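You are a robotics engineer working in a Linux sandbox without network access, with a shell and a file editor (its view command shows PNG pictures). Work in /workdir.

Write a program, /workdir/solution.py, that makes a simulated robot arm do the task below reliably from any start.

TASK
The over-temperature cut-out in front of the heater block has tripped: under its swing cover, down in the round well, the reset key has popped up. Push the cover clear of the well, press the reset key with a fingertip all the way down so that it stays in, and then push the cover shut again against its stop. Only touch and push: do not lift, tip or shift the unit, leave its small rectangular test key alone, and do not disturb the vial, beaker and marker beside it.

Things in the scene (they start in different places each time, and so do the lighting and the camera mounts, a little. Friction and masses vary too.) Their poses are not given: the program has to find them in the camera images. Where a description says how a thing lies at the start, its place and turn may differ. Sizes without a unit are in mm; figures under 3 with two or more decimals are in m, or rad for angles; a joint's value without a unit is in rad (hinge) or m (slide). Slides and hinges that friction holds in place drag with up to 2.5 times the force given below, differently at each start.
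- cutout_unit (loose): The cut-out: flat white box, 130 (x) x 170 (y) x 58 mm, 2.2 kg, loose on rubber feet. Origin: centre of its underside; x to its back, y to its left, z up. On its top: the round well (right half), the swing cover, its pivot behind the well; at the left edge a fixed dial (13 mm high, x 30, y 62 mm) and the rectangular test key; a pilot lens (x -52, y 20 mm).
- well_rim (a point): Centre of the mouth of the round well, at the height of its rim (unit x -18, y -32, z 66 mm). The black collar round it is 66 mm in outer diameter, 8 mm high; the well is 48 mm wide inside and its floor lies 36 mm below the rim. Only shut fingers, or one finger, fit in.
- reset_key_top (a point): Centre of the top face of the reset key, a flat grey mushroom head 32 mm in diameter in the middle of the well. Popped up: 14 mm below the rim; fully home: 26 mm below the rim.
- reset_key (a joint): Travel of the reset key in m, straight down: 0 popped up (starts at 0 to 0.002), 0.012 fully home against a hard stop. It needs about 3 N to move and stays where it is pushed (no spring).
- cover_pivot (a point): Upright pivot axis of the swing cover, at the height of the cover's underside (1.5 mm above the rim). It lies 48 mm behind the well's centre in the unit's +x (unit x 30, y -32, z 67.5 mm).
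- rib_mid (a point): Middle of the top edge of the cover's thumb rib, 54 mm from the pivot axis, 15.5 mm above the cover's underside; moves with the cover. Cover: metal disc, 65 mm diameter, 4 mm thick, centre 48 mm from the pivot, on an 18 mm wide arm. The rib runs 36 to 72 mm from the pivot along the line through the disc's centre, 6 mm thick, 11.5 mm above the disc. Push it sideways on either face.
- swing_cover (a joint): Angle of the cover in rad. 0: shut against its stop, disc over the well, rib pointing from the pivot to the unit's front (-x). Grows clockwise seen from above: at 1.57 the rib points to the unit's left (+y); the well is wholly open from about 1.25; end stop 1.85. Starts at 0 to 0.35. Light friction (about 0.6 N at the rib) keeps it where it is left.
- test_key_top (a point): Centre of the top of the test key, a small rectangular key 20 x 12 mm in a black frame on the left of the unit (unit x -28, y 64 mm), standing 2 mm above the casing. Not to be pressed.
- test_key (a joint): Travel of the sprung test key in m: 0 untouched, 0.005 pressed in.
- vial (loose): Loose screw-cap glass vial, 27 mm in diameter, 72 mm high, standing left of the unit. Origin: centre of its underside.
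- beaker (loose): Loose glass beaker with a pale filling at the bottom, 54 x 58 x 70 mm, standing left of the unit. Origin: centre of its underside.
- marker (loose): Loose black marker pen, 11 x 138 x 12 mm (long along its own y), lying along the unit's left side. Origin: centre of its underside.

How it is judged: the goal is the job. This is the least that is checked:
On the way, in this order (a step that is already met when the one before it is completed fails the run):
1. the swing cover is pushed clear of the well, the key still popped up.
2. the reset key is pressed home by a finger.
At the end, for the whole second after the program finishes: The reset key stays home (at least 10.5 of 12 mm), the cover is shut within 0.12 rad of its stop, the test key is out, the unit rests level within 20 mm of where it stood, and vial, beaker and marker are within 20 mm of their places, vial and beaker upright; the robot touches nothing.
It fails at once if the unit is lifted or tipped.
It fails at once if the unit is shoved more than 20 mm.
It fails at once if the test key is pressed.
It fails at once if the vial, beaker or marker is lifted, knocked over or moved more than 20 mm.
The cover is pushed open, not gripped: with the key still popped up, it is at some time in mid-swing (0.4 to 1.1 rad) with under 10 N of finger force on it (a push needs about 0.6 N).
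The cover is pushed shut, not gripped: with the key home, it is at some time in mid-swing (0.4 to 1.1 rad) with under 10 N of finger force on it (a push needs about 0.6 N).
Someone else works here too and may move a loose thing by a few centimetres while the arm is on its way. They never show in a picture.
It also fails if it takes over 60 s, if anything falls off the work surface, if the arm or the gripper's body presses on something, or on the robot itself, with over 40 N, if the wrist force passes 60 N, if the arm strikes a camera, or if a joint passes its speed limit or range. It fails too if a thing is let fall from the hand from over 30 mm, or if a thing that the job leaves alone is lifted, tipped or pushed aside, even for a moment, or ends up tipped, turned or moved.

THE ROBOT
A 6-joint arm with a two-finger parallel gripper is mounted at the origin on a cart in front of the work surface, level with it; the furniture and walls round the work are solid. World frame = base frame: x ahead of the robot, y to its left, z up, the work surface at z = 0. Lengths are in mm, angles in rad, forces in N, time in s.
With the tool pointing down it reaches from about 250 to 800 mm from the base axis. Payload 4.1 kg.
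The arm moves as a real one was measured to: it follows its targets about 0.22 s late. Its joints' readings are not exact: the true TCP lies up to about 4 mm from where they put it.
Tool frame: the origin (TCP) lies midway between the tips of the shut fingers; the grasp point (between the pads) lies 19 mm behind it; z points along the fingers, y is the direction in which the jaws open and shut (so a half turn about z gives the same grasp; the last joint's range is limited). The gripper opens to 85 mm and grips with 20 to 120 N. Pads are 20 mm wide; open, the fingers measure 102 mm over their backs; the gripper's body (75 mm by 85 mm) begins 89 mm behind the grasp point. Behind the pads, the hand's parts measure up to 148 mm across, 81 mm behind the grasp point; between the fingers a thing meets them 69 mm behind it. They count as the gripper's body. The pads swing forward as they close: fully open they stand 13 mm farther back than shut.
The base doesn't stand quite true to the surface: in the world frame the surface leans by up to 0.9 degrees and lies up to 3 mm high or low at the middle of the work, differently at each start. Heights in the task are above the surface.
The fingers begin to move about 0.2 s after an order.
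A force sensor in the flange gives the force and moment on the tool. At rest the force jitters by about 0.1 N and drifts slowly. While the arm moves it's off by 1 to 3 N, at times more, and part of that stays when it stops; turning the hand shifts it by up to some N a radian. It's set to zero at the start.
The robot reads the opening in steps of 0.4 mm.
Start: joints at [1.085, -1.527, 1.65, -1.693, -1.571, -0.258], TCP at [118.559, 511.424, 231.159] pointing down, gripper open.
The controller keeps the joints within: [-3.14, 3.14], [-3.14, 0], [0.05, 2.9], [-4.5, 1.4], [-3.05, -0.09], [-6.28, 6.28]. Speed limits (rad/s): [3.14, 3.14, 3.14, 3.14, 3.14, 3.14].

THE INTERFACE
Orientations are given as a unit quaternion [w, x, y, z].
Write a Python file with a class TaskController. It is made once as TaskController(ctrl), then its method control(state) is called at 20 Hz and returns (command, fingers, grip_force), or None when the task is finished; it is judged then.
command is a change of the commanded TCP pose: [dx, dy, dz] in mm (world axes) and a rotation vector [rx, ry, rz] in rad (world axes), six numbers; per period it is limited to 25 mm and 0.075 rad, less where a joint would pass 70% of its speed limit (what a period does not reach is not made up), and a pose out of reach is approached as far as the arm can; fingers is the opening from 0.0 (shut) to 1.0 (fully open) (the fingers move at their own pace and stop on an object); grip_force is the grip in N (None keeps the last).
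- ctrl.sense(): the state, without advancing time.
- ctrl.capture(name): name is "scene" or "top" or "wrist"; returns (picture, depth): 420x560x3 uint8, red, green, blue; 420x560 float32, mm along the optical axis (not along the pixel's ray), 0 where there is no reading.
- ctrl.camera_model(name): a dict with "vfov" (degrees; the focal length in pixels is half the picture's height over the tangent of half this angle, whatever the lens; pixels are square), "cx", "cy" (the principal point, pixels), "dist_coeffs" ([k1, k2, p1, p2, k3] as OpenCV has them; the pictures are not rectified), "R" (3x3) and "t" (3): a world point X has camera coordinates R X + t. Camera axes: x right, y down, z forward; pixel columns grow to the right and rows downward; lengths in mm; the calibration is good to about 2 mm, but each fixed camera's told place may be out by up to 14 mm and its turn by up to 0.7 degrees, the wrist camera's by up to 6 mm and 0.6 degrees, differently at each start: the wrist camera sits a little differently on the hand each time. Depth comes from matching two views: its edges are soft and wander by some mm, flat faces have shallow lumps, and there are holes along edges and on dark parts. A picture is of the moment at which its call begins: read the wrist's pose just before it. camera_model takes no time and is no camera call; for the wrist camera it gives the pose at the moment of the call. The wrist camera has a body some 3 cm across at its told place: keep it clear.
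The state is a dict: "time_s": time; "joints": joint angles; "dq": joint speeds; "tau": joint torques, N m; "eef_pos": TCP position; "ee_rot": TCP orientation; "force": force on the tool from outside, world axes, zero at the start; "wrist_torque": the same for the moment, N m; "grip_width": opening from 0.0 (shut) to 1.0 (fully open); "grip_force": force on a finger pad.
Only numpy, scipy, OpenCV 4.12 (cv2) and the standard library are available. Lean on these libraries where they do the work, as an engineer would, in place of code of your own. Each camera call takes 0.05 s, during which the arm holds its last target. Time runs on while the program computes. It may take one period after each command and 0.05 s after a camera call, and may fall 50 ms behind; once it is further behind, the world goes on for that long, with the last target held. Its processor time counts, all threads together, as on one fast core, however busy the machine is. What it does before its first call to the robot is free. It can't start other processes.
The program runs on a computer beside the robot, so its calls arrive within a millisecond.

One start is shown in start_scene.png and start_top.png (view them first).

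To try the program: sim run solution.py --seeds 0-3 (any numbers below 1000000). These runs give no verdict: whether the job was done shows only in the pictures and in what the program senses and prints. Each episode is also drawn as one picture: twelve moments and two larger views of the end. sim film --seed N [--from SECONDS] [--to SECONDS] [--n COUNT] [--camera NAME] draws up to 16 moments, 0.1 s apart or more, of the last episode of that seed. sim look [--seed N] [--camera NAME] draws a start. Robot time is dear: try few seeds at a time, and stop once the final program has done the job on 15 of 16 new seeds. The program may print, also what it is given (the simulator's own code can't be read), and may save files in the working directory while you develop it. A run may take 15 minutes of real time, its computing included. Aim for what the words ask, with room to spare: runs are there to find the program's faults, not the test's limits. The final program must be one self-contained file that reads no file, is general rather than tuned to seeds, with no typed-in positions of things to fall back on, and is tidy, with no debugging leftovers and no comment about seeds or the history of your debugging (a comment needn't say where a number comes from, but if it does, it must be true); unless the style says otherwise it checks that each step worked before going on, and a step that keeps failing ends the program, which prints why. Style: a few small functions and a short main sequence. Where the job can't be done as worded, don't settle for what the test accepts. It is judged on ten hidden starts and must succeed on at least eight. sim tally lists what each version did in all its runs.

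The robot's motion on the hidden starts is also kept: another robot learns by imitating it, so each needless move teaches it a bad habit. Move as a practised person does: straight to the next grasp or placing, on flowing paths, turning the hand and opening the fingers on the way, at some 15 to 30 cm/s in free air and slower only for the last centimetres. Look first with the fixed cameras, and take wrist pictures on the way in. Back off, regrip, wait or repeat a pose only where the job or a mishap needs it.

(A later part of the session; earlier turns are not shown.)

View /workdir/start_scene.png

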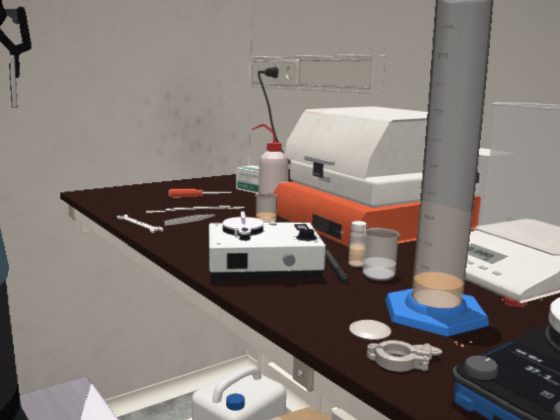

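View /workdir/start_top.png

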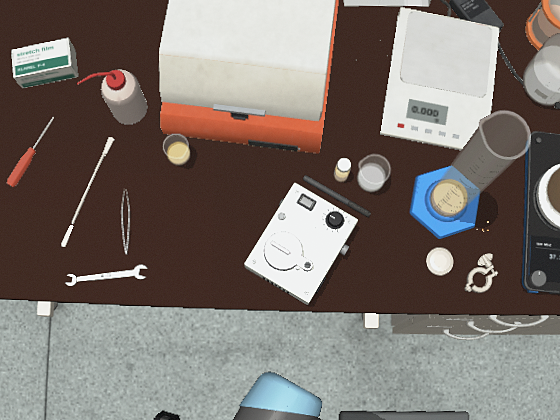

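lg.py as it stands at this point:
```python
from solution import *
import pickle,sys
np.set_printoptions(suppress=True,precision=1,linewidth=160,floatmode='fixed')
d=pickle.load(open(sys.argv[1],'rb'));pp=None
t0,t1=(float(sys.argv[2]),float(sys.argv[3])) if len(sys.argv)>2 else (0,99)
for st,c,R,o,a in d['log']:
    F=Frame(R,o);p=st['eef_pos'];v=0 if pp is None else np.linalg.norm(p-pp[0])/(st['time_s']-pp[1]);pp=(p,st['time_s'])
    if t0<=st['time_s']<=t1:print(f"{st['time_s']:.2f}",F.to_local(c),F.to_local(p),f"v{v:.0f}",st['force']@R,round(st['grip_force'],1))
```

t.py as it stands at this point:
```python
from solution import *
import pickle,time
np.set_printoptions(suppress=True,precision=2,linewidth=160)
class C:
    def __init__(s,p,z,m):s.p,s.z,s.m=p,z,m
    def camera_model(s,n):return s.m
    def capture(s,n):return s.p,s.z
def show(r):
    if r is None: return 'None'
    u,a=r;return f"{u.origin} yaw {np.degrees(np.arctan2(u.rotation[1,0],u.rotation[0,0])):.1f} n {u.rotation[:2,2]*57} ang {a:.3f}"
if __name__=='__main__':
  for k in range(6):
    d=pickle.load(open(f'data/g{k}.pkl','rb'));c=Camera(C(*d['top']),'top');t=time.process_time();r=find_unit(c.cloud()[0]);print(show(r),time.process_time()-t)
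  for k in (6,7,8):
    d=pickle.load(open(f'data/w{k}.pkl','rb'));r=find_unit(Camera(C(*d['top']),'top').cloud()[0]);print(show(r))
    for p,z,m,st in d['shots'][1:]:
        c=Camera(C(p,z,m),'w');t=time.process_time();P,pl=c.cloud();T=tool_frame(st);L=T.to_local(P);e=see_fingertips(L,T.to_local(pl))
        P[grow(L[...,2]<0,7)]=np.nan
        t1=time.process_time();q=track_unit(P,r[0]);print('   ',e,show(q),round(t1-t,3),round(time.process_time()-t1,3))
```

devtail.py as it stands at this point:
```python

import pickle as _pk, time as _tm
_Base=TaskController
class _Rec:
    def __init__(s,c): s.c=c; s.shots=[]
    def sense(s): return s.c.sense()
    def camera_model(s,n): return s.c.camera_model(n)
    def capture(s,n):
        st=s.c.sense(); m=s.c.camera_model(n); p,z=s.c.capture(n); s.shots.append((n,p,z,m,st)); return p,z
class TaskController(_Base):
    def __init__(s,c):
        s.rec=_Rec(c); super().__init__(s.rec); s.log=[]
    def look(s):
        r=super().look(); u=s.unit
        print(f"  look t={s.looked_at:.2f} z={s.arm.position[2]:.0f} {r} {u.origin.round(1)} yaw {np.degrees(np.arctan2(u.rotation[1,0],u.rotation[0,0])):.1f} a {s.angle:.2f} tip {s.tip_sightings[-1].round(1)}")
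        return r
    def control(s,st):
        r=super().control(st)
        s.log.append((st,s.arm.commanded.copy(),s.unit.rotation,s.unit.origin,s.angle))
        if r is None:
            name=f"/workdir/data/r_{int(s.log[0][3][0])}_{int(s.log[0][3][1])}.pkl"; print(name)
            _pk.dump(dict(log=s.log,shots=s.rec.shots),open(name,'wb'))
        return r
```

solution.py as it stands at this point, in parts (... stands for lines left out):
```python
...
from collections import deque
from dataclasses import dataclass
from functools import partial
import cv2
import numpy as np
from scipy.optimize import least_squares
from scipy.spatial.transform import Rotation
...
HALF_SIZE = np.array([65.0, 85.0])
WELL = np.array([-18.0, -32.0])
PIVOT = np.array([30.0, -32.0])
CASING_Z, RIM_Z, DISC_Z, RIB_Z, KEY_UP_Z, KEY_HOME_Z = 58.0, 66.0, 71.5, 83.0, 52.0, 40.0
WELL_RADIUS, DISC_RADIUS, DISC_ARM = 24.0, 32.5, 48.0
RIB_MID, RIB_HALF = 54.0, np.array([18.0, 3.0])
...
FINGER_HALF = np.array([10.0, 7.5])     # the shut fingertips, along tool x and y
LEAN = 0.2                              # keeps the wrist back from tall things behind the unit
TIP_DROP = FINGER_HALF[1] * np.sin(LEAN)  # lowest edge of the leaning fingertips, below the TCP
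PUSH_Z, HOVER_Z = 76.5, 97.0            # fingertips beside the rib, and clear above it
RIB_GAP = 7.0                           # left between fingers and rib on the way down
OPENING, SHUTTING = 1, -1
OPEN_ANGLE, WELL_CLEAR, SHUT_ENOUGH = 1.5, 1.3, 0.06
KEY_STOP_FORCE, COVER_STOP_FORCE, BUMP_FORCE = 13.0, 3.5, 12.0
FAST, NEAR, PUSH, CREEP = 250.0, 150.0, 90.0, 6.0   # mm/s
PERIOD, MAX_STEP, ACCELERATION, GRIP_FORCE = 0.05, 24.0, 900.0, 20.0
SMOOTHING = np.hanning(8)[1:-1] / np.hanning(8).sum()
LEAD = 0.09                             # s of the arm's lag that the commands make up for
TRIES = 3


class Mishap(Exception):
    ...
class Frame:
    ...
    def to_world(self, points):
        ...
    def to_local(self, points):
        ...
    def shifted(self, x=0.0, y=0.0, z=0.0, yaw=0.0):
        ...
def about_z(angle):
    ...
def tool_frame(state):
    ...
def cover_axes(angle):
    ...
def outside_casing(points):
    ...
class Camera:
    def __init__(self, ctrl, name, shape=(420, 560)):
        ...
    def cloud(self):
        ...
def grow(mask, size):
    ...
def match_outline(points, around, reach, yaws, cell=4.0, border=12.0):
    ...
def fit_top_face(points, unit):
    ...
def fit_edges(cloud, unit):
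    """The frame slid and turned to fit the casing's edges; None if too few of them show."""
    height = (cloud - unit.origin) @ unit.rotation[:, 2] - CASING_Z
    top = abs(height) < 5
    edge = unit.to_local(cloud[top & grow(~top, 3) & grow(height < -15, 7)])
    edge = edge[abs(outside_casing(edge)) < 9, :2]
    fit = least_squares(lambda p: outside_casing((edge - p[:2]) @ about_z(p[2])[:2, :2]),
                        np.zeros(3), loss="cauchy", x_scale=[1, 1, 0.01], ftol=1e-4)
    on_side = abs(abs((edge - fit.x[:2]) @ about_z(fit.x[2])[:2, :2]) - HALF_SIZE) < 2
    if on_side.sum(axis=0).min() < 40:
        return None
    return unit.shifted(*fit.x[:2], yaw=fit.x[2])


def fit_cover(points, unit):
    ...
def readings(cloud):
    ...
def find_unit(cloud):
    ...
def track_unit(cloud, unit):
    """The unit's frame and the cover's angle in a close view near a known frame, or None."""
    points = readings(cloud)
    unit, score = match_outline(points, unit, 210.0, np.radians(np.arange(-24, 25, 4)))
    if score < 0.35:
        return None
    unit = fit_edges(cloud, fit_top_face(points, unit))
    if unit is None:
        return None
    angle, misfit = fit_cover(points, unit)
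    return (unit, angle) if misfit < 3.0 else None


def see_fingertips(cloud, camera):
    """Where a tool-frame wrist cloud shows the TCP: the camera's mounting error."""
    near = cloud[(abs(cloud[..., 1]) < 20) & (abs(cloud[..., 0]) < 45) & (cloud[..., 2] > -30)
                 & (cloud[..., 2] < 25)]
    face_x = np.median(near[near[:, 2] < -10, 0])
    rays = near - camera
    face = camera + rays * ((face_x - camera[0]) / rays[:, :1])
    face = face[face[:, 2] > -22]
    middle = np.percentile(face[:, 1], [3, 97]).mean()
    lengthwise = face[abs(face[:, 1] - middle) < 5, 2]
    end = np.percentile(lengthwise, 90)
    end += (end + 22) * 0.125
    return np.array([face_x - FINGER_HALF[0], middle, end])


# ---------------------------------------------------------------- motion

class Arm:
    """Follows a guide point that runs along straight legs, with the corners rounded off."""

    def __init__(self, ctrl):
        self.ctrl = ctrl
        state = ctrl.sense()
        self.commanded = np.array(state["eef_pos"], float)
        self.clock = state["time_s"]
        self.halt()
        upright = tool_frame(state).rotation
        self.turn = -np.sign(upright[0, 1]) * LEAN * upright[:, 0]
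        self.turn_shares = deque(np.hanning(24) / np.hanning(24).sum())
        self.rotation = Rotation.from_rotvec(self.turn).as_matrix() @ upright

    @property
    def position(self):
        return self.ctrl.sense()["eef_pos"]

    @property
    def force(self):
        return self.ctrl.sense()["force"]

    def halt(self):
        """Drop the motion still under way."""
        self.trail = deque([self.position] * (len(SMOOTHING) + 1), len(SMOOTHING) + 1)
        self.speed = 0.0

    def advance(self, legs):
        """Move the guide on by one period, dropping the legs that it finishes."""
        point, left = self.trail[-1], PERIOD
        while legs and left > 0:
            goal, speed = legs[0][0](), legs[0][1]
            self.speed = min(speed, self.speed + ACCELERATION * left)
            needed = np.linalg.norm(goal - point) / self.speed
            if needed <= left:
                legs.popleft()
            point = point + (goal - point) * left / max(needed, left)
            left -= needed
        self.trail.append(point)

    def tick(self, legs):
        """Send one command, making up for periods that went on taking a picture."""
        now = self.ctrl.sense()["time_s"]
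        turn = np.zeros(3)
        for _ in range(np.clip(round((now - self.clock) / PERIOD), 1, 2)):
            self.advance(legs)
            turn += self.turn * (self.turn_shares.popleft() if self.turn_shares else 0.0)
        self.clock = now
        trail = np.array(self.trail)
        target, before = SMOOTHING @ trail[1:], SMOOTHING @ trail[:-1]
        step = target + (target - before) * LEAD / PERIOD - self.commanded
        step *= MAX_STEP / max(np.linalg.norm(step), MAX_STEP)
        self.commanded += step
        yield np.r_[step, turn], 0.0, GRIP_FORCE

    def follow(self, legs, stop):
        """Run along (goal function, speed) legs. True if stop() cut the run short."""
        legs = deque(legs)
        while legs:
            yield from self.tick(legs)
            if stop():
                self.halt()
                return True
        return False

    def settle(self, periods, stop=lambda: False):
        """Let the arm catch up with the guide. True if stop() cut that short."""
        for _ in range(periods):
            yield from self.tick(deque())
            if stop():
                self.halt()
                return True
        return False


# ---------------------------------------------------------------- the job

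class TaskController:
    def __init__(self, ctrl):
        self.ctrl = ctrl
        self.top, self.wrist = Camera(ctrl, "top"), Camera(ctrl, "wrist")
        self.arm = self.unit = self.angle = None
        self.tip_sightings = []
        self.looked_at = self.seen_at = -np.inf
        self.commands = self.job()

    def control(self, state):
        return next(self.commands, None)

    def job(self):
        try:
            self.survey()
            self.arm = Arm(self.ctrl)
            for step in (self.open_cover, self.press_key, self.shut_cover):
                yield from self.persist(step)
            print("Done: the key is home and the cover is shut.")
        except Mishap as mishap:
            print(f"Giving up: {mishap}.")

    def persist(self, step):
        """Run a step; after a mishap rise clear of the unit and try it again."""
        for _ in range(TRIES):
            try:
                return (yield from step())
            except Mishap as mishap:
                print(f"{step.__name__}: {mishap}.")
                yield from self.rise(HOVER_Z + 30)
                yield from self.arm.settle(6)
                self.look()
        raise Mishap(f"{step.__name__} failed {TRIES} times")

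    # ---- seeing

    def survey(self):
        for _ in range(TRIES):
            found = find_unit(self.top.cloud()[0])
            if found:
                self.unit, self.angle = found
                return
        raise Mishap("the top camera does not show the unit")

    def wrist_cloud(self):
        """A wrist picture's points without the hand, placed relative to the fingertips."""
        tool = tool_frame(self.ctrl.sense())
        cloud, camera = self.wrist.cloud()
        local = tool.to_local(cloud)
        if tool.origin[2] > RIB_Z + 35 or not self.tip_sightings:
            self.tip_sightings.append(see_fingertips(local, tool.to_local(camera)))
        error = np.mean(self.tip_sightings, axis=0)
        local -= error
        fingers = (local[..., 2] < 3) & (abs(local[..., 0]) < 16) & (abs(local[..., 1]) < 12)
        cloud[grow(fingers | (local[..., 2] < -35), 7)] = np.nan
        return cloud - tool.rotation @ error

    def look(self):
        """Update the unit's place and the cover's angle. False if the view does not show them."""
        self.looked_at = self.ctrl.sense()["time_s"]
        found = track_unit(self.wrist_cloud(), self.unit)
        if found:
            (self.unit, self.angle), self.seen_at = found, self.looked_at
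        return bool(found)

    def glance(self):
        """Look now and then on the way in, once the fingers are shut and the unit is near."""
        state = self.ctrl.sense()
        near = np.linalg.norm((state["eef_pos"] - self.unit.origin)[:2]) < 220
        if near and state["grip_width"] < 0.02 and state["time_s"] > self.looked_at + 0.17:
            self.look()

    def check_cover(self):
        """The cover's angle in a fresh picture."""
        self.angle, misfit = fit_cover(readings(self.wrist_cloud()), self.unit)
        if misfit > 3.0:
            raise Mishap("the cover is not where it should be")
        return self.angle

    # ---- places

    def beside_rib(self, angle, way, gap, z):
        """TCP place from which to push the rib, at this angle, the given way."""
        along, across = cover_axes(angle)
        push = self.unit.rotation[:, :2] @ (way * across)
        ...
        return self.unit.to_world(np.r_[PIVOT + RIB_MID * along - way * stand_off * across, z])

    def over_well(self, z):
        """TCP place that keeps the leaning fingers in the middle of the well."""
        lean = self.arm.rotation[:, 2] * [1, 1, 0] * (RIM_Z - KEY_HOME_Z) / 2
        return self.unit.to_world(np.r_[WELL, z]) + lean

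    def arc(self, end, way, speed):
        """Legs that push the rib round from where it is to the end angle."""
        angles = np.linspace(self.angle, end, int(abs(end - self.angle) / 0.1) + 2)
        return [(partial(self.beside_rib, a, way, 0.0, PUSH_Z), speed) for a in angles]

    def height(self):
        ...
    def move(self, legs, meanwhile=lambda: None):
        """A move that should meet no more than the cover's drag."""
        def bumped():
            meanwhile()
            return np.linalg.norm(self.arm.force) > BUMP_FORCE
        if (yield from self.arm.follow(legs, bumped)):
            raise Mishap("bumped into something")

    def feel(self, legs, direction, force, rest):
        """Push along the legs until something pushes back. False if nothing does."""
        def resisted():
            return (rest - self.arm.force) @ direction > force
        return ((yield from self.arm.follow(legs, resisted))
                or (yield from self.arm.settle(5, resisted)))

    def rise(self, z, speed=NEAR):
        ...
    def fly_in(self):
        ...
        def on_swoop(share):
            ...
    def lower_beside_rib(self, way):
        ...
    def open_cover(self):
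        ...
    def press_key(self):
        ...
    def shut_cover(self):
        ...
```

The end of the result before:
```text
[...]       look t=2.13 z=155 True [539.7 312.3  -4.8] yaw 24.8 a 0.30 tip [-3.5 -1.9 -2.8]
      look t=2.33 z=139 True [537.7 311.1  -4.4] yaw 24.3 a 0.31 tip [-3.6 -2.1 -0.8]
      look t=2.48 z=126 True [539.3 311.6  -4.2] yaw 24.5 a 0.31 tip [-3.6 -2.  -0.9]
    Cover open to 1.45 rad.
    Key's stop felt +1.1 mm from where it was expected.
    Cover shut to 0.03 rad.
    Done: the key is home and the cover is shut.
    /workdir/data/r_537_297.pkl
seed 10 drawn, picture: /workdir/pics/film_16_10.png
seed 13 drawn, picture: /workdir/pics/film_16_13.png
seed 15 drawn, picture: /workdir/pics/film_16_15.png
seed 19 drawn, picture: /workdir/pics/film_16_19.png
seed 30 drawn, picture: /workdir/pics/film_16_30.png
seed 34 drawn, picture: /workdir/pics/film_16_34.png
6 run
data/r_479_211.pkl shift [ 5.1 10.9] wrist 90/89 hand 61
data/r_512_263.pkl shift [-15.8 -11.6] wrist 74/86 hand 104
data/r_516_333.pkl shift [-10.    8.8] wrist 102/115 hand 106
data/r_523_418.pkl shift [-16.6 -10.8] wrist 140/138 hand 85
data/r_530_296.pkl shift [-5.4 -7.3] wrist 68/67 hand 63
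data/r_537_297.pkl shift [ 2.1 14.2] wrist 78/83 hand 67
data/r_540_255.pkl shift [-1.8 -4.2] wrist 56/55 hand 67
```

```bash
cd /workdir; python3 lg.py data/r_523_418.pkl 7.6 9.3; echo; python3 lg.py data/r_512_263.pkl 8 9.5; echo; python3 lg.py data/r_540_255.pkl 2.6 10
```

```text
7.64 [-23.5 -14.5  76.5] [-12.4   3.8  76.7] v89 [ 0.9  0.8 -0.3] 0.5
7.69 [-23.7 -15.8  76.5] [-15.1   0.2  76.7] v88 [ 0.6  1.6 -0.5] 0.5
7.74 [-23.4 -15.8  76.5] [-17.4  -3.4  76.7] v85 [1.4 1.3 0.1] 0.5
7.79 [-23.1 -15.3  76.5] [-19.2  -6.7  76.7] v77 [0.6 1.8 0.1] 0.5
7.84 [-23.0 -15.2  76.5] [-20.6  -9.5  76.7] v62 [ 0.7  1.9 -0.6] 0.5
7.89 [-23.0 -15.5  76.5] [-21.5 -11.5  76.7] v44 [ 0.5  1.2 -0.5] 0.4
7.94 [-23.2 -16.0  76.5] [-22.1 -12.8  76.7] v28 [ 0.5  1.1 -0.0] 0.4
7.99 [-23.3 -16.5  76.5] [-22.4 -13.6  76.7] v17 [ 0.4  0.9 -0.4] 0.4
8.04 [-23.4 -17.0  76.5] [-22.6 -14.3  76.7] v14 [0.8 1.4 0.0] 0.4
8.09 [-23.5 -17.5  76.5] [-22.7 -14.8  76.7] v12 [0.4 1.2 0.1] 0.4
8.14 [-23.7 -17.9  76.5] [-22.9 -15.3  76.6] v11 [ 0.6  1.2 -0.1] 0.4
8.19 [-23.8 -18.4  76.5] [-23.0 -15.8  76.6] v10 [0.5 1.7 0.4] 0.4
8.24 [-23.9 -18.9  76.5] [-23.2 -16.3  76.6] v10 [ 0.4  1.3 -0.1] 0.4
8.29 [-24.0 -19.4  76.5] [-23.3 -16.8  76.6] v10 [ 1.0  2.0 -0.1] 0.4
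8.34 [-24.2 -19.9  76.5] [-23.4 -17.3  76.6] v10 [ 0.8  1.8 -0.6] 0.4
8.39 [-24.3 -20.4  76.5] [-23.5 -17.8  76.6] v10 [ 1.1  1.9 -0.0] 0.4
8.44 [-24.4 -20.8  76.5] [-23.7 -18.3  76.6] v10 [ 2.1  2.8 -0.5] 1.0
8.49 [-23.8 -18.3  77.0] [-23.7 -18.5  76.7] v5 [ 4.0  7.1 -3.3] 3.1
8.54 [-23.8 -18.7  77.1] [-23.8 -18.7  76.7] v4 [ 6.0 10.2 -5.4] 4.8
8.59 [-23.8 -18.6  78.6] [-23.9 -18.9  76.7] v4 [ 4.8  9.1 -5.2] 4.2
8.64 [-23.9 -18.6  82.4] [-23.9 -18.8  76.8] v2 [ 4.8  8.1 -5.6] 3.5
8.69 [-23.9 -18.5  88.8] [-24.0 -18.7  76.9] v2 [ 3.5  6.8 -5.6] 2.9
8.74 [-24.0 -18.5  97.1] [-24.1 -18.7  77.4] v11 [ 1.9  5.4 -5.1] 2.5
8.79 [-24.0 -18.4 106.0] [-24.2 -18.7  78.8] v29 [ 0.5  5.1 -5.1] 2.2
8.84 [-24.1 -18.3 114.5] [-24.3 -18.6  81.8] v58 [-0.2  4.1 -4.4] 1.7
8.89 [-24.2 -18.3 122.3] [-24.2 -18.6  86.3] v91 [-1.5 -0.3 -1.1] 0.0
8.94 [-24.2 -18.2 128.4] [-24.0 -18.6  92.3] v119 [ 0.1  0.4 -1.6] 0.0
8.99 [-24.2 -18.2 131.5] [-23.9 -18.4  99.0] v135 [-0.7 -0.4 -1.0] 0.0
9.04 [-24.2 -18.2 131.4] [-23.9 -18.3 106.1] v142 [ 0.2  1.0 -0.7] 0.0
9.09 [-24.2 -18.2 129.5] [-23.8 -18.1 113.0] v137 [-0.6  0.4 -0.3] 0.0
9.14 [-24.2 -18.2 127.6] [-23.8 -18.0 118.7] v116 [ 0.1 -0.5  0.7] 0.0
9.19 [-24.2 -18.2 127.0] [-23.9 -17.9 122.9] v83 [-0.9  0.8 -0.3] 0.0
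9.24 [-24.3 -17.6 126.7] [-24.0 -17.4 125.1] v49 [-0.2  0.6 -0.7] 0.0

8.04 [-22.9 -14.5  76.5] [-21.3 -10.3  76.7] v46 [ 0.6  1.1 -0.4] 0.5
8.09 [-23.0 -15.0  76.5] [-21.9 -11.7  76.7] v30 [ 0.4  1.4 -0.5] 0.5
8.14 [-23.1 -15.5  76.5] [-22.2 -12.6  76.8] v18 [ 1.0  2.1 -0.1] 0.5
8.19 [-23.2 -16.0  76.5] [-22.4 -13.2  76.7] v14 [ 0.3  1.8 -0.5] 0.5
8.24 [-23.4 -16.5  76.5] [-22.6 -13.8  76.7] v12 [ 0.7  1.7 -0.8] 0.5
8.29 [-23.5 -16.9  76.5] [-22.7 -14.3  76.7] v11 [ 0.6  1.6 -0.6] 0.5
8.34 [-23.6 -17.4  76.5] [-22.9 -14.8  76.6] v10 [ 0.3  1.2 -0.4] 0.5
8.39 [-23.7 -17.9  76.5] [-23.0 -15.3  76.6] v10 [ 0.6  1.7 -1.1] 0.5
8.44 [-23.8 -18.4  76.5] [-23.1 -15.8  76.6] v10 [ 0.8  1.3 -1.1] 0.5
8.49 [-23.9 -18.9  76.5] [-23.2 -16.3  76.6] v10 [ 1.4  1.3 -1.0] 0.5
8.54 [-24.1 -19.4  76.5] [-23.3 -16.8  76.6] v10 [ 1.2  1.5 -0.7] 0.5
8.59 [-24.2 -19.9  76.5] [-23.5 -17.2  76.6] v10 [ 1.4  1.7 -0.6] 0.5
8.64 [-24.3 -20.3  76.5] [-23.6 -17.7  76.6] v10 [ 1.5  3.6 -1.2] 1.3
8.69 [-23.7 -17.8  77.0] [-23.6 -18.0  76.7] v6 [ 2.9  6.1 -2.8] 2.7
8.74 [-23.7 -17.0  78.3] [-23.7 -18.2  76.8] v5 [ 4.0  9.1 -4.1] 4.2
8.79 [-23.8 -18.3  77.2] [-23.8 -18.3  76.9] v2 [ 5.1 10.2 -6.4] 4.7
8.84 [-23.8 -18.2  78.8] [-23.8 -18.1  77.0] v4 [ 4.7  8.0 -7.1] 3.6
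8.89 [-23.8 -18.2  82.5] [-23.8 -18.0  77.1] v4 [ 3.1  6.8 -6.3] 2.7
8.94 [-23.8 -18.0  88.9] [-23.8 -18.0  77.3] v3 [ 2.6  6.0 -6.1] 2.5
8.99 [-23.8 -17.9  97.2] [-23.9 -18.0  77.8] v11 [ 1.4  6.2 -6.6] 2.5
9.04 [-23.8 -17.7 106.1] [-24.1 -18.0  79.2] v29 [ 0.2  4.9 -6.5] 2.4
9.09 [-23.8 -17.6 114.6] [-24.2 -18.0  82.1] v57 [ 0.4  3.6 -6.0] 1.8
9.14 [-23.8 -17.4 122.4] [-24.0 -18.0  86.6] v90 [-0.4 -0.3 -1.5] 0.0
9.19 [-23.8 -17.3 128.7] [-23.8 -18.0  92.5] v118 [-0.0  0.1 -1.0] 0.0
9.24 [-23.8 -17.3 131.9] [-23.7 -17.8  99.2] v134 [-0.8 -0.3 -0.7] 0.0
9.29 [-23.8 -17.3 131.8] [-23.5 -17.5 106.3] v142 [-0.8  0.1 -0.8] 0.0
9.34 [-23.8 -17.3 129.9] [-23.4 -17.3 113.1] v137 [-1.1  0.3 -0.1] 0.0
9.39 [-23.8 -17.3 128.0] [-23.4 -17.2 118.9] v116 [0.9 0.8 0.4] 0.0
9.44 [-23.8 -17.3 127.3] [-23.4 -17.1 123.1] v84 [ 0.3  0.7 -0.0] 0.0
9.49 [-24.2 -17.4 127.1] [-23.8 -17.2 125.3] v50 [-0.1  1.2 -0.4] 0.0

2.60 [-23.5 -53.5 112.9] [-42.6 -31.1 138.0] v145 [-0.2 -0.1  0.0] 0.0
2.65 [-23.9 -53.5 102.3] [-38.6 -36.2 133.2] v155 [ 0.2 -0.2 -0.1] 0.0
2.80 [-24.6 -52.2  96.7] [-29.0 -47.8 119.9] v134 [ 1.0 -0.1 -0.8] 0.0
2.85 [-25.1 -51.3  90.8] [-27.1 -49.8 116.6] v86 [ 0.2 -0.2  0.7] 0.0
2.90 [-25.2 -50.9  85.1] [-25.9 -51.1 112.4] v91 [ 0.5 -0.9 -0.0] 0.0
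2.95 [-25.3 -51.0  80.7] [-25.3 -51.6 107.6] v98 [ 0.4  0.5 -0.5] 0.0
3.00 [-25.3 -51.1  77.3] [-25.1 -51.7 102.3] v105 [ 0.2  0.2 -0.8] 0.0
3.05 [-25.3 -50.5  74.7] [-25.0 -51.5  97.0] v107 [-0.2  0.3 -0.4] 0.0
3.10 [-25.2 -48.0  73.7] [-25.0 -51.4  91.9] v102 [-0.3 -0.5 -0.0] 0.0
3.15 [-25.2 -43.6  74.4] [-25.1 -51.2  87.2] v93 [-0.5 -0.6 -0.1] 0.0
3.20 [-25.4 -38.0  75.5] [-25.2 -50.9  83.3] v80 [ 0.1 -1.0 -0.4] 0.0
3.25 [-25.7 -32.3  76.3] [-25.2 -49.9  80.2] v64 [-0.6 -0.5 -0.2] 0.0
3.30 [-25.8 -27.4  76.5] [-25.2 -47.9  78.3] v55 [-0.7 -0.3 -0.8] 0.0
3.35 [-25.4 -22.9  76.5] [-25.3 -45.0  77.2] v64 [ 0.0 -0.5 -0.9] 0.0
3.40 [-24.5 -18.5  76.5] [-25.4 -41.3  76.7] v74 [ 0.6 -1.7  0.7] 0.7
3.45 [-23.3 -14.1  76.5] [-25.3 -37.2  76.7] v82 [ 1.1 -2.5 -0.2] 0.7
3.50 [-21.8  -9.8  76.5] [-25.2 -32.8  76.6] v87 [ 1.1 -1.9 -0.4] 0.7
3.55 [-20.0  -5.7  76.5] [-24.9 -28.4  76.6] v88 [ 1.0 -2.0 -1.0] 0.7
3.60 [-17.9  -1.7  76.5] [-24.3 -24.0  76.6] v89 [ 0.7 -1.8 -0.5] 0.7
3.65 [-15.3   2.1  76.5] [-23.5 -19.6  76.6] v89 [ 1.4 -3.2 -0.3] 0.8
3.70 [-12.5   5.6  76.5] [-22.3 -15.4  76.5] v88 [-0.0 -2.5  0.7] 0.8
3.75 [-9.3  8.9 76.5] [-20.9 -11.2  76.6] v89 [ 0.3 -3.5  0.5] 0.8
3.80 [-5.9 11.9 76.5] [-19.1  -7.1  76.6] v89 [ 0.0 -2.9  0.8] 0.8
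3.85 [-2.3 14.6 76.5] [-17.0  -3.2  76.6] v89 [-0.5 -3.1 -0.3] 0.8
3.90 [ 1.6 17.0 76.5] [-14.6   0.5  76.6] v89 [-0.4 -2.4 -0.6] 0.8
3.95 [ 5.7 19.1 76.5] [-11.9   4.0  76.6] v89 [ 0.5 -2.2 -0.1] 0.8
4.00 [ 9.7 20.7 76.5] [-8.9  7.3 76.6] v89 [-0.4 -1.9 -0.8] 0.7
4.05 [12.9 21.8 76.5] [-5.6 10.3 76.6] v89 [-0.6 -1.7 -1.2] 0.7
4.10 [14.3 22.1 76.5] [-2.1 13.0 76.6] v89 [-0.5 -1.2 -0.9] 0.7
4.15 [13.7 20.9 76.5] [ 1.5 15.3 76.6] v86 [-1.1 -1.7 -0.1] 0.7
4.20 [10.9 17.0 76.5] [ 4.9 17.3 76.5] v79 [-0.9 -1.6 -0.1] 0.7
4.25 [ 6.8 10.4 76.5] [ 7.7 18.7 76.5] v63 [-0.9 -0.8 -0.0] 0.6
4.30 [ 2.3  2.0 76.5] [ 9.5 19.2 76.5] v37 [-0.5 -0.2  0.3] 0.6
4.35 [-2.0 -6.4 76.5] [10.0 18.5 76.5] v17 [-0.4  2.2 -0.6] 0.5
4.40 [ -5.8 -13.8  76.5] [ 9.1 16.1 76.4] v52 [ 0.7  0.5 -0.2] 0.0
4.45 [ -9.3 -20.6  76.5] [ 7.2 11.8 76.5] v92 [-0.2 -0.2 -0.5] 0.0
4.50 [-12.7 -27.2  76.5] [ 4.6  6.3 76.5] v122 [-0.7  0.0 -0.3] 0.0
4.55 [-15.7 -33.1  76.6] [ 1.5  0.1 76.5] v139 [-0.3 -0.1 -0.2] 0.0
4.60 [-17.8 -37.2  73.5] [-1.7 -6.4 76.6] v146 [ 0.8 -1.1 -1.1] 0.0
4.70 [-17.1 -35.8  69.2] [ -8.1 -19.0  76.6] v141 [-1.0 -1.4 -1.0] 0.0
4.75 [-16.2 -34.1  63.6] [-10.6 -23.9  76.5] v111 [-0.3 -0.5 -0.1] 0.0
4.80 [-15.7 -33.2  58.4] [-12.6 -27.9  75.6] v91 [-0.9 -0.9  0.6] 0.0
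4.85 [-15.7 -33.1  55.2] [-14.0 -30.5  73.6] v71 [ 0.1 -1.0  0.7] 0.0
4.90 [-15.7 -33.1  53.9] [-14.7 -32.0  70.7] v67 [-0.7 -0.2 -0.1] 0.0
4.95 [-15.7 -33.1  53.5] [-15.1 -32.6  67.1] v73 [ 0.2  0.4 -0.3] 0.0
5.00 [-15.7 -33.1  53.1] [-15.4 -32.9  63.5] v72 [-0.2 -0.2 -0.4] 0.0
5.05 [-15.7 -33.1  52.2] [-15.6 -33.0  60.5] v61 [ 0.1 -0.4 -0.7] 0.0
5.10 [-15.7 -33.1  50.9] [-15.6 -33.1  58.2] v46 [-0.4  0.0 -0.8] 0.0
5.15 [-15.7 -33.1  49.7] [-15.6 -33.1  56.4] v35 [-0.9 -0.6 -0.5] 0.0
5.20 [-15.7 -33.1  48.4] [-15.7 -33.1  55.0] v29 [-0.6  0.1 -0.6] 0.0
5.25 [-15.7 -33.1  47.2] [-15.6 -33.1  53.8] v24 [-2.3 -0.2  3.5] 1.9
5.30 [-15.7 -33.1  45.9] [-15.6 -33.1  52.6] v24 [-2.0 -0.6  3.5] 1.9
5.35 [-15.7 -33.1  44.8] [-15.6 -33.1  51.3] v25 [-1.8 -0.2  2.9] 1.9
5.40 [-15.7 -33.1  43.9] [-15.6 -33.1  50.1] v25 [-1.4 -0.3  3.5] 1.9
5.45 [-15.7 -33.1  43.4] [-15.6 -33.1  48.9] v25 [-1.3 -0.1  3.2] 1.9
5.50 [-15.7 -33.1  43.2] [-15.6 -33.1  47.7] v24 [-1.4  0.1  3.5] 1.9
5.55 [-15.7 -33.1  43.2] [-15.6 -33.1  46.6] v22 [-2.2  0.0  3.1] 1.8
5.60 [-15.7 -33.1  43.0] [-15.6 -33.1  45.6] v18 [-1.6  0.3  3.8] 1.8
5.65 [-15.7 -33.1  42.8] [-15.6 -33.1  44.9] v14 [-2.2  0.1  3.7] 1.8
5.70 [-15.7 -33.1  42.5] [-15.6 -33.1  44.4] v10 [-2.1  0.2  3.3] 1.8
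5.75 [-15.7 -33.1  42.2] [-15.6 -33.1  44.0] v8 [-2.0 -0.1  3.7] 1.7
5.80 [-15.7 -33.1  41.9] [-15.5 -33.1  43.8] v5 [-5.3  0.0  9.2] 4.6
5.85 [-15.7 -33.1  41.6] [-15.4 -33.1  43.7] v3 [-7.4  0.2 12.6] 6.5
5.90 [-15.3 -33.1  43.9] [-15.3 -33.1  43.6] v2 [-9.3  0.8 16.4] 8.4
5.95 [-15.4 -33.1  45.5] [-15.3 -33.2  43.5] v2 [-11.5   0.4  20.1] 10.3
6.00 [-15.4 -33.1  49.3] [-15.3 -33.2  43.5] v1 [-11.4   0.6  18.9] 9.7
6.05 [-15.5 -33.0  55.7] [-15.3 -33.1  43.7] v4 [-7.2  0.1 10.4] 5.6
6.10 [-15.7 -32.9  64.0] [-15.5 -33.1  44.2] v10 [-1.0 -0.2 -1.1] 0.1
6.15 [-15.8 -32.8  72.9] [-15.6 -33.1  45.7] v29 [-0.1 -0.8 -1.2] 0.0
6.20 [-15.9 -32.7  80.2] [-15.7 -33.1  48.7] v60 [-1.0 -0.3 -1.8] 0.0
6.25 [-15.7 -31.6  84.4] [-15.7 -33.0  53.2] v91 [ 0.2  0.2 -1.7] 0.0
6.30 [-14.8 -27.9  85.9] [-15.6 -33.0  59.0] v116 [-0.4 -0.5 -1.4] 0.0
6.35 [-13.0 -21.1  86.3] [-15.5 -32.8  65.3] v126 [ 0.2 -0.2 -0.8] 0.0
6.40 [-10.8 -12.4  87.3] [-15.3 -32.2  71.1] v118 [-0.2 -0.1  0.0] 0.0
6.45 [-8.5 -3.7 89.5] [-14.9 -30.7  75.9] v100 [-0.0 -0.8  0.5] 0.0
6.50 [-6.6  3.9 92.1] [-14.2 -27.7  79.4] v94 [-0.6 -1.2  0.3] 0.0
6.55 [-4.8 10.8 94.4] [-13.1 -23.2  82.2] v109 [-0.8 -1.1 -0.2] 0.0
6.60 [-3.2 17.1 96.5] [-11.7 -17.4  84.6] v128 [-0.1 -0.8  0.3] 0.0
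6.65 [-1.0 21.4 98.0] [-10.0 -11.0  87.0] v141 [-0.5 -0.8 -1.1] 0.0
6.70 [ 3.4 23.3 98.4] [-8.3 -4.3 89.3] v145 [ 0.5 -0.9 -0.2] 0.0
6.75 [10.5 23.1 98.1] [-6.5  2.2 91.6] v142 [-0.0  0.7 -0.4] 0.0
6.80 [19.4 22.5 97.5] [-4.5  8.1 93.5] v130 [ 0.3 -0.2 -0.6] 0.0
6.85 [28.5 22.5 97.1] [-1.8 12.8 95.1] v115 [-1.1  0.4  0.1] 0.0
6.90 [36.6 23.2 97.0] [ 2.2 16.3 96.2] v107 [-1.4  0.3 -0.1] 0.0
6.95 [43.6 24.0 96.7] [ 7.5 18.5 96.9] v116 [-1.0  0.3  0.0] 0.0
7.00 [48.6 24.7 95.3] [13.9 20.0 97.2] v132 [-0.4  0.2 -0.4] 0.0
7.05 [50.6 24.9 92.0] [20.8 21.1 97.3] v141 [ 0.1  0.4 -0.3] 0.0
7.10 [49.8 24.8 87.0] [27.9 22.1 97.1] v141 [-0.3 -0.2 -0.7] 0.0
7.15 [47.9 24.6 81.3] [34.3 22.9 96.6] v130 [ 1.4  0.0 -0.9] 0.0
7.20 [46.5 24.4 76.6] [39.4 23.5 95.2] v108 [ 1.0 -0.0 -0.6] 0.0
7.25 [45.4 24.3 74.0] [42.9 23.9 92.7] v85 [ 0.4 -0.7  0.3] 0.0
7.30 [43.0 24.0 73.7] [44.8 24.1 89.3] v78 [-0.1 -0.7  0.3] 0.0
7.35 [38.6 23.9 74.7] [45.6 24.2 85.5] v78 [-0.1  0.1  0.6] 0.0
7.40 [32.9 23.9 75.9] [45.5 24.2 82.0] v70 [0.4 0.3 0.0] 0.0
7.45 [27.3 24.1 76.4] [44.6 24.2 79.3] v57 [ 0.5  0.6 -0.6] 0.0
7.50 [22.4 24.1 76.5] [42.7 24.1 77.7] v51 [ 0.3 -0.3 -0.1] 0.0
7.55 [17.9 23.6 76.5] [39.7 24.0 76.9] v61 [-0.3 -0.6 -0.4] 0.0
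7.60 [13.5 22.5 76.5] [36.1 24.0 76.6] v73 [ 1.8 -0.6 -0.5] 0.8
7.65 [ 9.2 20.9 76.5] [32.1 23.9 76.6] v81 [ 2.1 -1.1 -0.4] 0.7
7.70 [ 5.1 19.0 76.5] [27.8 23.7 76.7] v86 [ 2.3 -1.6 -0.2] 0.7
7.75 [ 1.1 16.8 76.5] [23.4 23.2 76.7] v88 [ 2.7 -1.6 -0.1] 0.7
7.80 [-2.6 14.2 76.5] [19.0 22.5 76.7] v89 [ 2.3 -0.2 -0.8] 0.7
7.85 [-6.1 11.3 76.5] [14.7 21.4 76.8] v89 [ 2.0 -0.4 -0.5] 0.7
7.90 [-9.4  8.2 76.5] [10.5 20.0 76.8] v89 [ 1.7 -0.3 -0.9] 0.7
7.95 [-12.5   4.8  76.5] [ 6.5 18.2 76.8] v89 [ 1.8  0.1 -0.1] 0.7
8.00 [-15.3   1.2  76.5] [ 2.6 16.0 76.8] v89 [ 1.3 -0.7 -0.6] 0.7
8.05 [-17.9  -2.5  76.5] [-1.1 13.6 76.8] v89 [ 1.7 -0.0 -0.1] 0.7
8.10 [-20.2  -6.4  76.5] [-4.6 10.8 76.8] v89 [ 1.8  0.9 -0.6] 0.7
8.15 [-22.1 -10.2  76.5] [-7.9  7.8 76.8] v89 [ 2.3  1.7 -0.2] 0.7
8.20 [-23.4 -13.0  76.5] [-11.0   4.6  76.8] v89 [ 1.7  0.9 -0.1] 0.7
8.25 [-23.8 -14.5  76.5] [-13.8   1.1  76.8] v88 [ 1.5  1.1 -0.1] 0.8
8.30 [-23.5 -14.6  76.5] [-16.3  -2.3  76.8] v85 [2.4 0.8 0.5] 0.8
8.35 [-23.1 -14.2  76.5] [-18.4  -5.6  76.7] v78 [1.4 0.4 0.2] 0.8
8.40 [-23.0 -14.0  76.5] [-20.1  -8.3  76.7] v63 [ 1.2  1.0 -0.1] 0.8
8.45 [-23.0 -14.3  76.5] [-21.2 -10.3  76.7] v46 [ 1.6  0.9 -0.7] 0.7
8.50 [-23.2 -14.8  76.5] [-21.8 -11.6  76.8] v29 [ 1.4  0.8 -0.6] 0.7
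8.55 [-23.3 -15.3  76.5] [-22.2 -12.5  76.7] v19 [ 1.4  1.2 -0.1] 0.7
8.60 [-23.4 -15.8  76.5] [-22.4 -13.1  76.7] v14 [1.2 1.3 0.4] 0.7
8.65 [-23.6 -16.2  76.5] [-22.6 -13.6  76.7] v11 [1.0 1.3 0.9] 0.7
8.70 [-23.7 -16.7  76.5] [-22.8 -14.1  76.7] v10 [1.0 1.3 0.2] 0.7
8.75 [-23.9 -17.2  76.5] [-23.0 -14.6  76.6] v10 [1.1 1.4 0.0] 0.7
8.80 [-24.0 -17.7  76.5] [-23.1 -15.1  76.6] v10 [ 0.5  0.8 -0.3] 0.7
8.85 [-24.2 -18.2  76.5] [-23.3 -15.5  76.6] v10 [ 0.7  1.5 -0.5] 0.7
8.90 [-24.3 -18.6  76.5] [-23.4 -16.0  76.6] v10 [ 0.6  1.2 -0.0] 0.7
8.95 [-24.5 -19.1  76.5] [-23.6 -16.5  76.6] v10 [ 1.0  1.1 -0.3] 0.7
9.00 [-24.6 -19.6  76.5] [-23.7 -16.9  76.6] v10 [ 0.9  1.5 -0.3] 0.9
9.05 [-24.8 -20.1  76.5] [-23.8 -17.3  76.7] v6 [ 2.9  3.8 -0.4] 2.1
9.10 [-23.9 -17.3  77.0] [-23.9 -17.5  76.7] v5 [ 3.8  5.5 -1.1] 3.2
9.15 [-23.9 -16.4  78.2] [-23.9 -17.7  76.7] v4 [ 5.3  7.9 -1.4] 4.2
9.20 [-24.0 -14.6  81.6] [-24.0 -17.8  76.7] v4 [ 4.3  6.4 -1.9] 3.7
9.25 [-24.0 -12.2  87.5] [-24.1 -17.6  76.9] v5 [ 4.0  4.3 -2.8] 2.7
9.30 [-24.0 -10.0  95.6] [-24.2 -17.3  77.3] v11 [ 0.8  0.9 -3.0] 1.0
9.35 [-24.0  -8.2 104.5] [-24.3 -16.6  78.6] v30 [ 0.1 -1.0 -2.1] 0.0
9.40 [-24.0  -6.7 112.9] [-24.2 -15.4  81.4] v60 [-0.0 -0.9 -1.3] 0.0
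9.45 [-24.0  -5.2 120.1] [-24.2 -13.8  85.6] v91 [-0.1 -0.1 -1.7] 0.0
9.50 [-24.0  -4.2 124.8] [-24.0 -12.1  91.2] v117 [-0.3 -1.3 -1.4] 0.0
9.55 [-24.0  -3.8 126.5] [-23.9 -10.4  97.7] v135 [-0.5  0.5 -1.0] 0.0
9.60 [-24.0  -4.0 125.5] [-23.7  -8.8 104.5] v139 [-0.0  0.2 -0.6] 0.0
9.65 [-24.0  -4.5 123.6] [-23.6  -7.4 110.7] v128 [-0.2  0.7 -0.1] 0.0
9.70 [-24.0  -4.7 122.3] [-23.6  -6.2 115.7] v102 [-0.2 -0.0  0.6] 0.0
9.75 [-24.0  -4.7 122.3] [-23.6  -5.5 119.0] v68 [-0.0 -0.3  0.5] 0.0
```

```bash
cd /workdir; python3 - <<'E'
s=open('solution.py').read()
def rep(a,b):
    global s
    assert s.count(a)==1,a
    s=s.replace(a,b)
rep("13.0, 3.5, 12.0","13.0, 3.0, 12.0")
rep("FAST, NEAR, PUSH, CREEP = 250.0, 150.0, 90.0, 6.0   # mm/s","FAST, NEAR, PUSH, PRESS, CREEP = 250.0, 150.0, 90.0, 30.0, 6.5   # mm/s")
rep("""    fit = least_squares(""","""    if len(edge) < 80:
        return None
    fit = least_squares(""")
rep("""    lengthwise = face[abs(face[:, 1] - middle) < 5, 2]
    end = np.percentile(lengthwise, 90)
    end += (end + 22) * 0.125
""","""    # Points lie about evenly along the face, so its end is extrapolated past the ragged edge.
    halfway, far = np.percentile(face[abs(face[:, 1] - middle) < 5, 2], [50, 90])
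    end = far + 0.27 * (far - halfway)
""")
rep("self.tip_sightings = []","self.tip_sightings = deque(maxlen=2)")
rep("""    def settle(self, periods, stop=lambda: False):""","""    def settle(self, periods, stop=lambda: False):""")
rep("def follow(self, legs, stop):","def follow(self, legs, stop=lambda: False):")
a=s.index("    def look(self):"); 
s=s[:a]+'''    def look(self):
        """Update the unit's place and the cover's angle, if the wrist camera shows them."""
        self.looked_at = self.ctrl.sense()["time_s"]
        found = track_unit(self.wrist_cloud(), self.unit)
        if found:
            (self.unit, self.angle), self.seen_at = found, self.looked_at

    def glance(self):
        """Look now and then on the way in, once the fingers are shut and the unit is near."""
        state = self.ctrl.sense()
        near = np.linalg.norm((state["eef_pos"] - self.unit.origin)[:2]) < 220
        due = state["time_s"] > self.looked_at + 0.17
        if near and due and state["grip_width"] < 0.02 and self.height() > HOVER_Z:
            self.look()

    def check_cover(self):
        """The cover's angle in a fresh picture."""
        self.angle, misfit = fit_cover(readings(self.wrist_cloud()), self.unit)
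        if misfit > COVER_MISFIT:
            raise Mishap("the cover is not where it should be")
        return self.angle

'''+s[s.index("    # ---- places"):s.index("    def rise(")]+'''    def rise(self, z):
        goal = self.arm.trail[-1].copy()
        goal[2] = max(goal[2], self.unit.origin[2] + z)
        yield from self.arm.follow([(lambda: goal, NEAR)])

    def fly_in(self):
        """Swoop down to above the rib, looking on the way."""
        start = self.arm.position

        def on_swoop(share):
            end = self.beside_rib(self.angle, OPENING, RIB_GAP, HOVER_Z + 15)
            corner = np.r_[end[:2], max(end[2], 0.75 * start[2])]
            return (1 - share) ** 2 * start + 2 * share * (1 - share) * corner + share ** 2 * end
        legs = [(partial(on_swoop, share), FAST if share < 0.8 else NEAR)
                for share in np.linspace(0.1, 1.0, 10)]
        yield from self.move(legs, self.glance)
        if self.seen_at < self.looked_at or not self.tip_sightings:
            raise Mishap("the wrist camera does not show the unit")

    def lower_beside_rib(self, way):
        """Come down beside the rib, unless it is seen to move meanwhile."""
        place = partial(self.beside_rib, self.angle, way, RIB_GAP)
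        planned = place(PUSH_Z)

        def watch():
            self.glance()
            if np.linalg.norm(self.beside_rib(self.angle, way, RIB_GAP, PUSH_Z) - planned) > RIB_GAP:
                self.arm.halt()
                raise Mishap("the unit has moved")
        legs = [(partial(place, HOVER_Z), NEAR), (partial(place, PUSH_Z), PUSH)]
        yield from self.move(legs, watch if way == OPENING else lambda: None)

    # ---- steps

    def open_cover(self):
        yield from self.fly_in()
        yield from self.lower_beside_rib(OPENING)
        yield from self.move(self.arc(OPEN_ANGLE, OPENING))
        yield from self.arm.settle(2)
        yield from self.move([(partial(self.over_well, PUSH_Z), NEAR)])
        if self.check_cover() < WELL_CLEAR:
            raise Mishap(f"the cover is only open to {self.angle:.2f} rad")
        print(f"Cover open to {self.angle:.2f} rad.")

    def press_key(self):
        yield from self.move([(partial(self.over_well, max(self.height(), PUSH_Z)), NEAR),
                              (partial(self.over_well, KEY_UP_Z + TIP_DROP + 4), PUSH)])
        home = KEY_HOME_Z + TIP_DROP
        legs = [(partial(self.over_well, home + 3), PRESS), (partial(self.over_well, home - 5), CREEP)]
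        stopped = yield from self.feel(legs, -self.unit.rotation[:, 2], KEY_STOP_FORCE)
        short = self.height() - home
        if not stopped or short > 3:
            raise Mishap(f"the key's stop was not felt where it should be ({short:+.1f} mm)")
        print(f"Key's stop felt {short:+.1f} mm from where it was expected.")
        yield from self.rise(RIB_Z + 6)

    def shut_cover(self):
        yield from self.lower_beside_rib(SHUTTING)
        yield from self.move(self.arc(0.07, SHUTTING))
        legs = [(partial(self.beside_rib, -0.09, SHUTTING, 0.0, PUSH_Z), CREEP)]
        stopped = yield from self.feel(legs, -self.unit.rotation[:, 1], COVER_STOP_FORCE)
        away = partial(self.beside_rib, 0.0, SHUTTING)
        yield from self.arm.follow([(partial(away, 4.0, PUSH_Z + 1), PUSH),
                                    (partial(away, 12.0, HOVER_Z + 25), NEAR)])
        yield from self.arm.settle(5)
        if self.check_cover() > SHUT_ENOUGH:
            raise Mishap(f"the cover is still open by {self.angle:.2f} rad")
        if not stopped:
            raise Mishap("the cover's stop was not felt")
        print(f"Cover against its stop, seen at {self.angle:.2f} rad.")
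'''
rep("def arc(self, end, way, speed):","def arc(self, end, way):")
rep("PUSH_Z), speed) for a","PUSH_Z), PUSH) for a")
rep('''def feel(self, legs, direction, force, rest):
        """Push along the legs until something pushes back. False if nothing does."""
''','''def feel(self, legs, direction, force):
        """Push along the legs until something pushes back. False if nothing does."""
        rest = self.arm.force

''')
rep("if misfit < 3.0 else","if misfit < COVER_MISFIT else")
rep("TRIES = 3","COVER_MISFIT = 3.0                      # mean height error above which a view is not believed\nTRIES = 3")
open('solution.py','w').write(s)
E
sed -i 's/r=super().look(); u=s.unit/super().look(); r=s.seen_at==s.looked_at; u=s.unit/' devtail.py
cat > t2.py <<'E'
from solution import *
import solution as S
from t import C,show
import pickle,glob,sys
np.set_printoptions(suppress=True,precision=1,linewidth=160)
for f in sys.argv[1:] or sorted(glob.glob('data/r_*')):
    d=pickle.load(open(f,'rb'));n,p,z,m,st=d['shots'][0]
    pts=readings(Camera(C(p,z,m),'top').cloud()[0])
    bench = Frame(np.eye(3), np.median(pts[abs(pts[:, 2]) < 40], axis=0))
    u,sc=match_outline(pts, bench, 480.0, np.radians(np.arange(0, 180, 5)), cell=5.0);u=fit_top_face(pts,u)
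    print(f,'top score %.2f'%sc,[round(float(fit_cover(pts,w)[1]),2) for w in (u,u.shifted(yaw=np.pi))])
    U=Frame(*d['log'][-1][2:4]);tips=[];out=[]
    for n,p,z,m,st in d['shots'][1:]:
        P,pl=Camera(C(p,z,m),'w').cloud();T=tool_frame(st);L=T.to_local(P)
        if T.origin[2]>118: tips.append(see_fingertips(L,T.to_local(pl)))
        e=np.mean(tips[-2:],0);L-=e
        fi = (L[..., 2] < 3) & (abs(L[..., 0]) < 16) & (abs(L[..., 1]) < 12)
        P[grow(fi | (L[..., 2] < -35), 7)] = np.nan;P=P-T.rotation@e
        r=track_unit(P,U);sc=match_outline(readings(P), U, 210.0, np.radians(np.arange(-24, 25, 4)))[1]
        a,mf=fit_cover(readings(P),U)
        print('   z%.0f'%T.origin[2],'tip %.1f'%tips[-1][2],'score %.2f a %.2f mis %.2f'%(sc,a,mf),None if r is None else (U.to_local(r[0].origin),round(float(r[1]),2)))
E
python3 t2.py
```

```text
data/r_479_211.pkl top score 0.79 [3.32, 4.53]
   z195 tip 1.0 score 0.74 a 0.19 mis 4.07 (array([ 0.2,  1.4, -2.9]), 0.2)
   z186 tip 0.3 score 0.73 a 0.15 mis 3.44 (array([ 0. ,  2.5, -2.7]), 0.16)
   z176 tip 0.4 score 0.74 a 0.21 mis 2.83 (array([ 0.7,  2.2, -2.4]), 0.18)
   z163 tip 0.2 score 0.71 a 0.21 mis 2.31 (array([-2.6,  1. , -1.8]), 0.21)
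   z148 tip 2.0 score 0.68 a 0.21 mis 1.16 (array([-2.1,  0.4, -0.5]), 0.21)
   z132 tip 2.2 score 0.69 a 0.21 mis 1.31 (array([0.1, 0.2, 0.8]), 0.21)
   z127 tip 2.3 score 0.68 a 0.24 mis 1.43 (array([-0.1,  0.2,  1.1]), 0.23)
   z75 tip 2.3 score 0.58 a 1.45 mis 1.95 (array([-1.6, -0.3,  1.4]), 1.49)
   z117 tip 2.3 score 0.64 a 0.01 mis 1.31 (array([-1.9,  0.2,  1. ]), 0.0)
data/r_512_263.pkl top score 0.83 [4.82, 3.8]
   z191 tip -3.0 score 0.73 a 0.15 mis 3.01 (array([-1.7, -0.7, -1.9]), 0.18)
   z181 tip -2.9 score 0.71 a 0.16 mis 2.17 (array([-1.7, -0.2, -1.6]), 0.18)
   z167 tip -3.2 score 0.70 a 0.15 mis 2.05 (array([-3. , -0.9, -1.5]), 0.18)
   z151 tip -1.4 score 0.74 a 0.16 mis 1.23 (array([-1.3, -0.3, -0.6]), 0.18)
   z134 tip -1.9 score 0.72 a 0.16 mis 0.98 (array([-0.4, -0.3,  0.3]), 0.16)
   z129 tip -1.4 score 0.72 a 0.16 mis 0.98 (array([-0.4, -0.1,  0.4]), 0.18)
   z74 tip -1.4 score 0.62 a 1.44 mis 2.02 (array([ 0.9, -0.1,  0.7]), 1.43)
   z122 tip -1.2 score 0.71 a 0.04 mis 1.22 (array([-0.1,  0. ,  0.9]), 0.03)
   z116 tip -1.2 score 0.68 a 0.03 mis 1.21 (array([-0. , -0.1,  0.8]), 0.03)
data/r_516_333.pkl top score 0.85 [4.99, 2.91]
   z194 tip -4.1 score 0.73 a 0.18 mis 3.51 (array([-1.8, -0.6, -2.7]), 0.15)
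   z184 tip -2.5 score 0.71 a 0.15 mis 2.25 (array([-1.8, -2.9, -1.6]), 0.19)
   z168 tip -2.6 score 0.63 a 0.13 mis 1.44 (array([-0.7, -2.5, -0.4]), 0.16)
   z150 tip -2.3 score 0.58 a 0.10 mis 1.08 (array([ 0.6, -0.7,  0.2]), 0.11)
   z137 tip -2.7 score 0.56 a 0.10 mis 1.16 (array([-0.1,  0. ,  0.3]), 0.11)
   z74 tip -2.7 score 0.55 a 1.41 mis 2.16 (array([-0.6,  0.5,  0.5]), 1.44)
   z116 tip -2.7 score 0.65 a 0.01 mis 1.11 (array([-0.3,  0.5,  0.7]), 0.0)
data/r_523_418.pkl top score 0.82 [4.7, 3.21]
   z194 tip -5.9 score 0.74 a 0.21 mis 2.77 (array([-1.1,  0.6, -1.5]), 0.19)
   z183 tip -4.2 score 0.74 a 0.21 mis 1.53 (array([-3.1,  0.3, -0.8]), 0.2)
   z168 tip -4.6 score 0.71 a 0.20 mis 1.09 (array([-1.9,  0.8, -0.1]), 0.2)
   z149 tip -4.5 score 0.71 a 0.21 mis 1.03 (array([-1. ,  0.7, -0.3]), 0.21)
   z136 tip -3.2 score 0.71 a 0.20 mis 1.00 (array([-0.3,  0.7,  0.4]), 0.2)
   z76 tip -3.2 score 0.62 a 1.46 mis 1.86 (array([0.4, 0.4, 0.4]), 1.46)
   z125 tip -3.1 score 0.70 a 0.03 mis 1.40 (array([-0.3, -0. ,  1.1]), 0.03)
   z119 tip -2.8 score 0.67 a 0.03 mis 1.65 (array([-0.5,  0.1,  1.3]), 0.01)
data/r_530_296.pkl top score 0.80 [3.02, 4.53]
   z192 tip -6.7 score 0.70 a 0.10 mis 2.20 (array([-3.5, -0.3, -1.5]), 0.13)
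   z182 tip -6.6 score 0.73 a 0.10 mis 2.02 (array([-3.5, -0.3, -1.4]), 0.13)
   z170 tip -6.4 score 0.75 a 0.13 mis 1.77 (array([-1.9, -0.4, -1.2]), 0.14)
   z154 tip -5.2 score 0.70 a 0.13 mis 1.08 (array([-1.5, -0.4, -0.3]), 0.14)
   z138 tip -5.1 score 0.71 a 0.14 mis 1.09 (array([-0.4, -0.2,  0.6]), 0.15)
   z129 tip -4.5 score 0.71 a 0.15 mis 1.38 (array([-0.1,  0.1,  1.1]), 0.15)
   z71 tip -4.5 score 0.59 a 1.46 mis 2.75 (array([-0. ,  0.6,  2. ]), 1.46)
   z114 tip -4.5 score 0.68 a 0.03 mis 1.94 (array([ 0.1, -0. ,  1.6]), 0.01)
data/r_537_297.pkl top score 0.87 [3.24, 4.17]
   z194 tip -2.7 score 0.71 a 0.31 mis 1.44 (array([-0.9,  3.2, -0. ]), 0.26)
   z185 tip -4.2 score 0.74 a 0.31 mis 1.70 (array([-0.3,  2.7, -0.8]), 0.26)
   z173 tip -3.0 score 0.75 a 0.30 mis 1.72 (array([ 0.2,  0.6, -1. ]), 0.29)
   z159 tip -2.6 score 0.72 a 0.31 mis 1.20 (array([ 0.6,  0.4, -0.2]), 0.3)
   z143 tip -0.8 score 0.69 a 0.31 mis 1.30 (array([-1.9,  0.3,  0.8]), 0.33)
   z131 tip -0.8 score 0.70 a 0.34 mis 1.94 (array([-0.1,  0.2,  1.6]), 0.33)
   z72 tip -0.8 score 0.60 a 1.45 mis 2.54 (array([-1.9,  0.6,  1.9]), 1.49)
   z115 tip -0.8 score 0.64 a 0.04 mis 2.01 (array([-2. ,  0.4,  1.8]), -0.01)
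data/r_540_255.pkl top score 0.83 [3.02, 4.99]
   z192 tip -0.8 score 0.70 a 0.00 mis 2.77 (array([-3.7,  4.6, -2.3]), -0.06)
   z184 tip -0.8 score 0.74 a 0.03 mis 2.47 (array([-1.5,  4. , -2. ]), -0.07)
   z174 tip -0.2 score 0.75 a 0.03 mis 1.99 (array([-1.2,  1.1, -1.4]), 0.05)
   z162 tip -0.5 score 0.72 a 0.06 mis 1.42 (array([-1.4,  0.6, -0.8]), 0.05)
   z146 tip -0.9 score 0.71 a 0.05 mis 1.33 (array([ 0.1, -0.4, -0.8]), 0.05)
   z131 tip 0.7 score 0.71 a 0.06 mis 0.93 (array([ 0. , -0.6, -0. ]), 0.08)
   z127 tip 1.8 score 0.69 a 0.06 mis 1.67 (array([-0.2,  0.2,  1.3]), 0.05)
   z75 tip 1.8 score 0.56 a 1.45 mis 2.39 (array([-1.7,  0.2,  1.7]), 1.48)
   z117 tip 1.8 score 0.66 a 0.01 mis 1.74 (array([-0.4, -0.1,  1.4]), 0.0)
```

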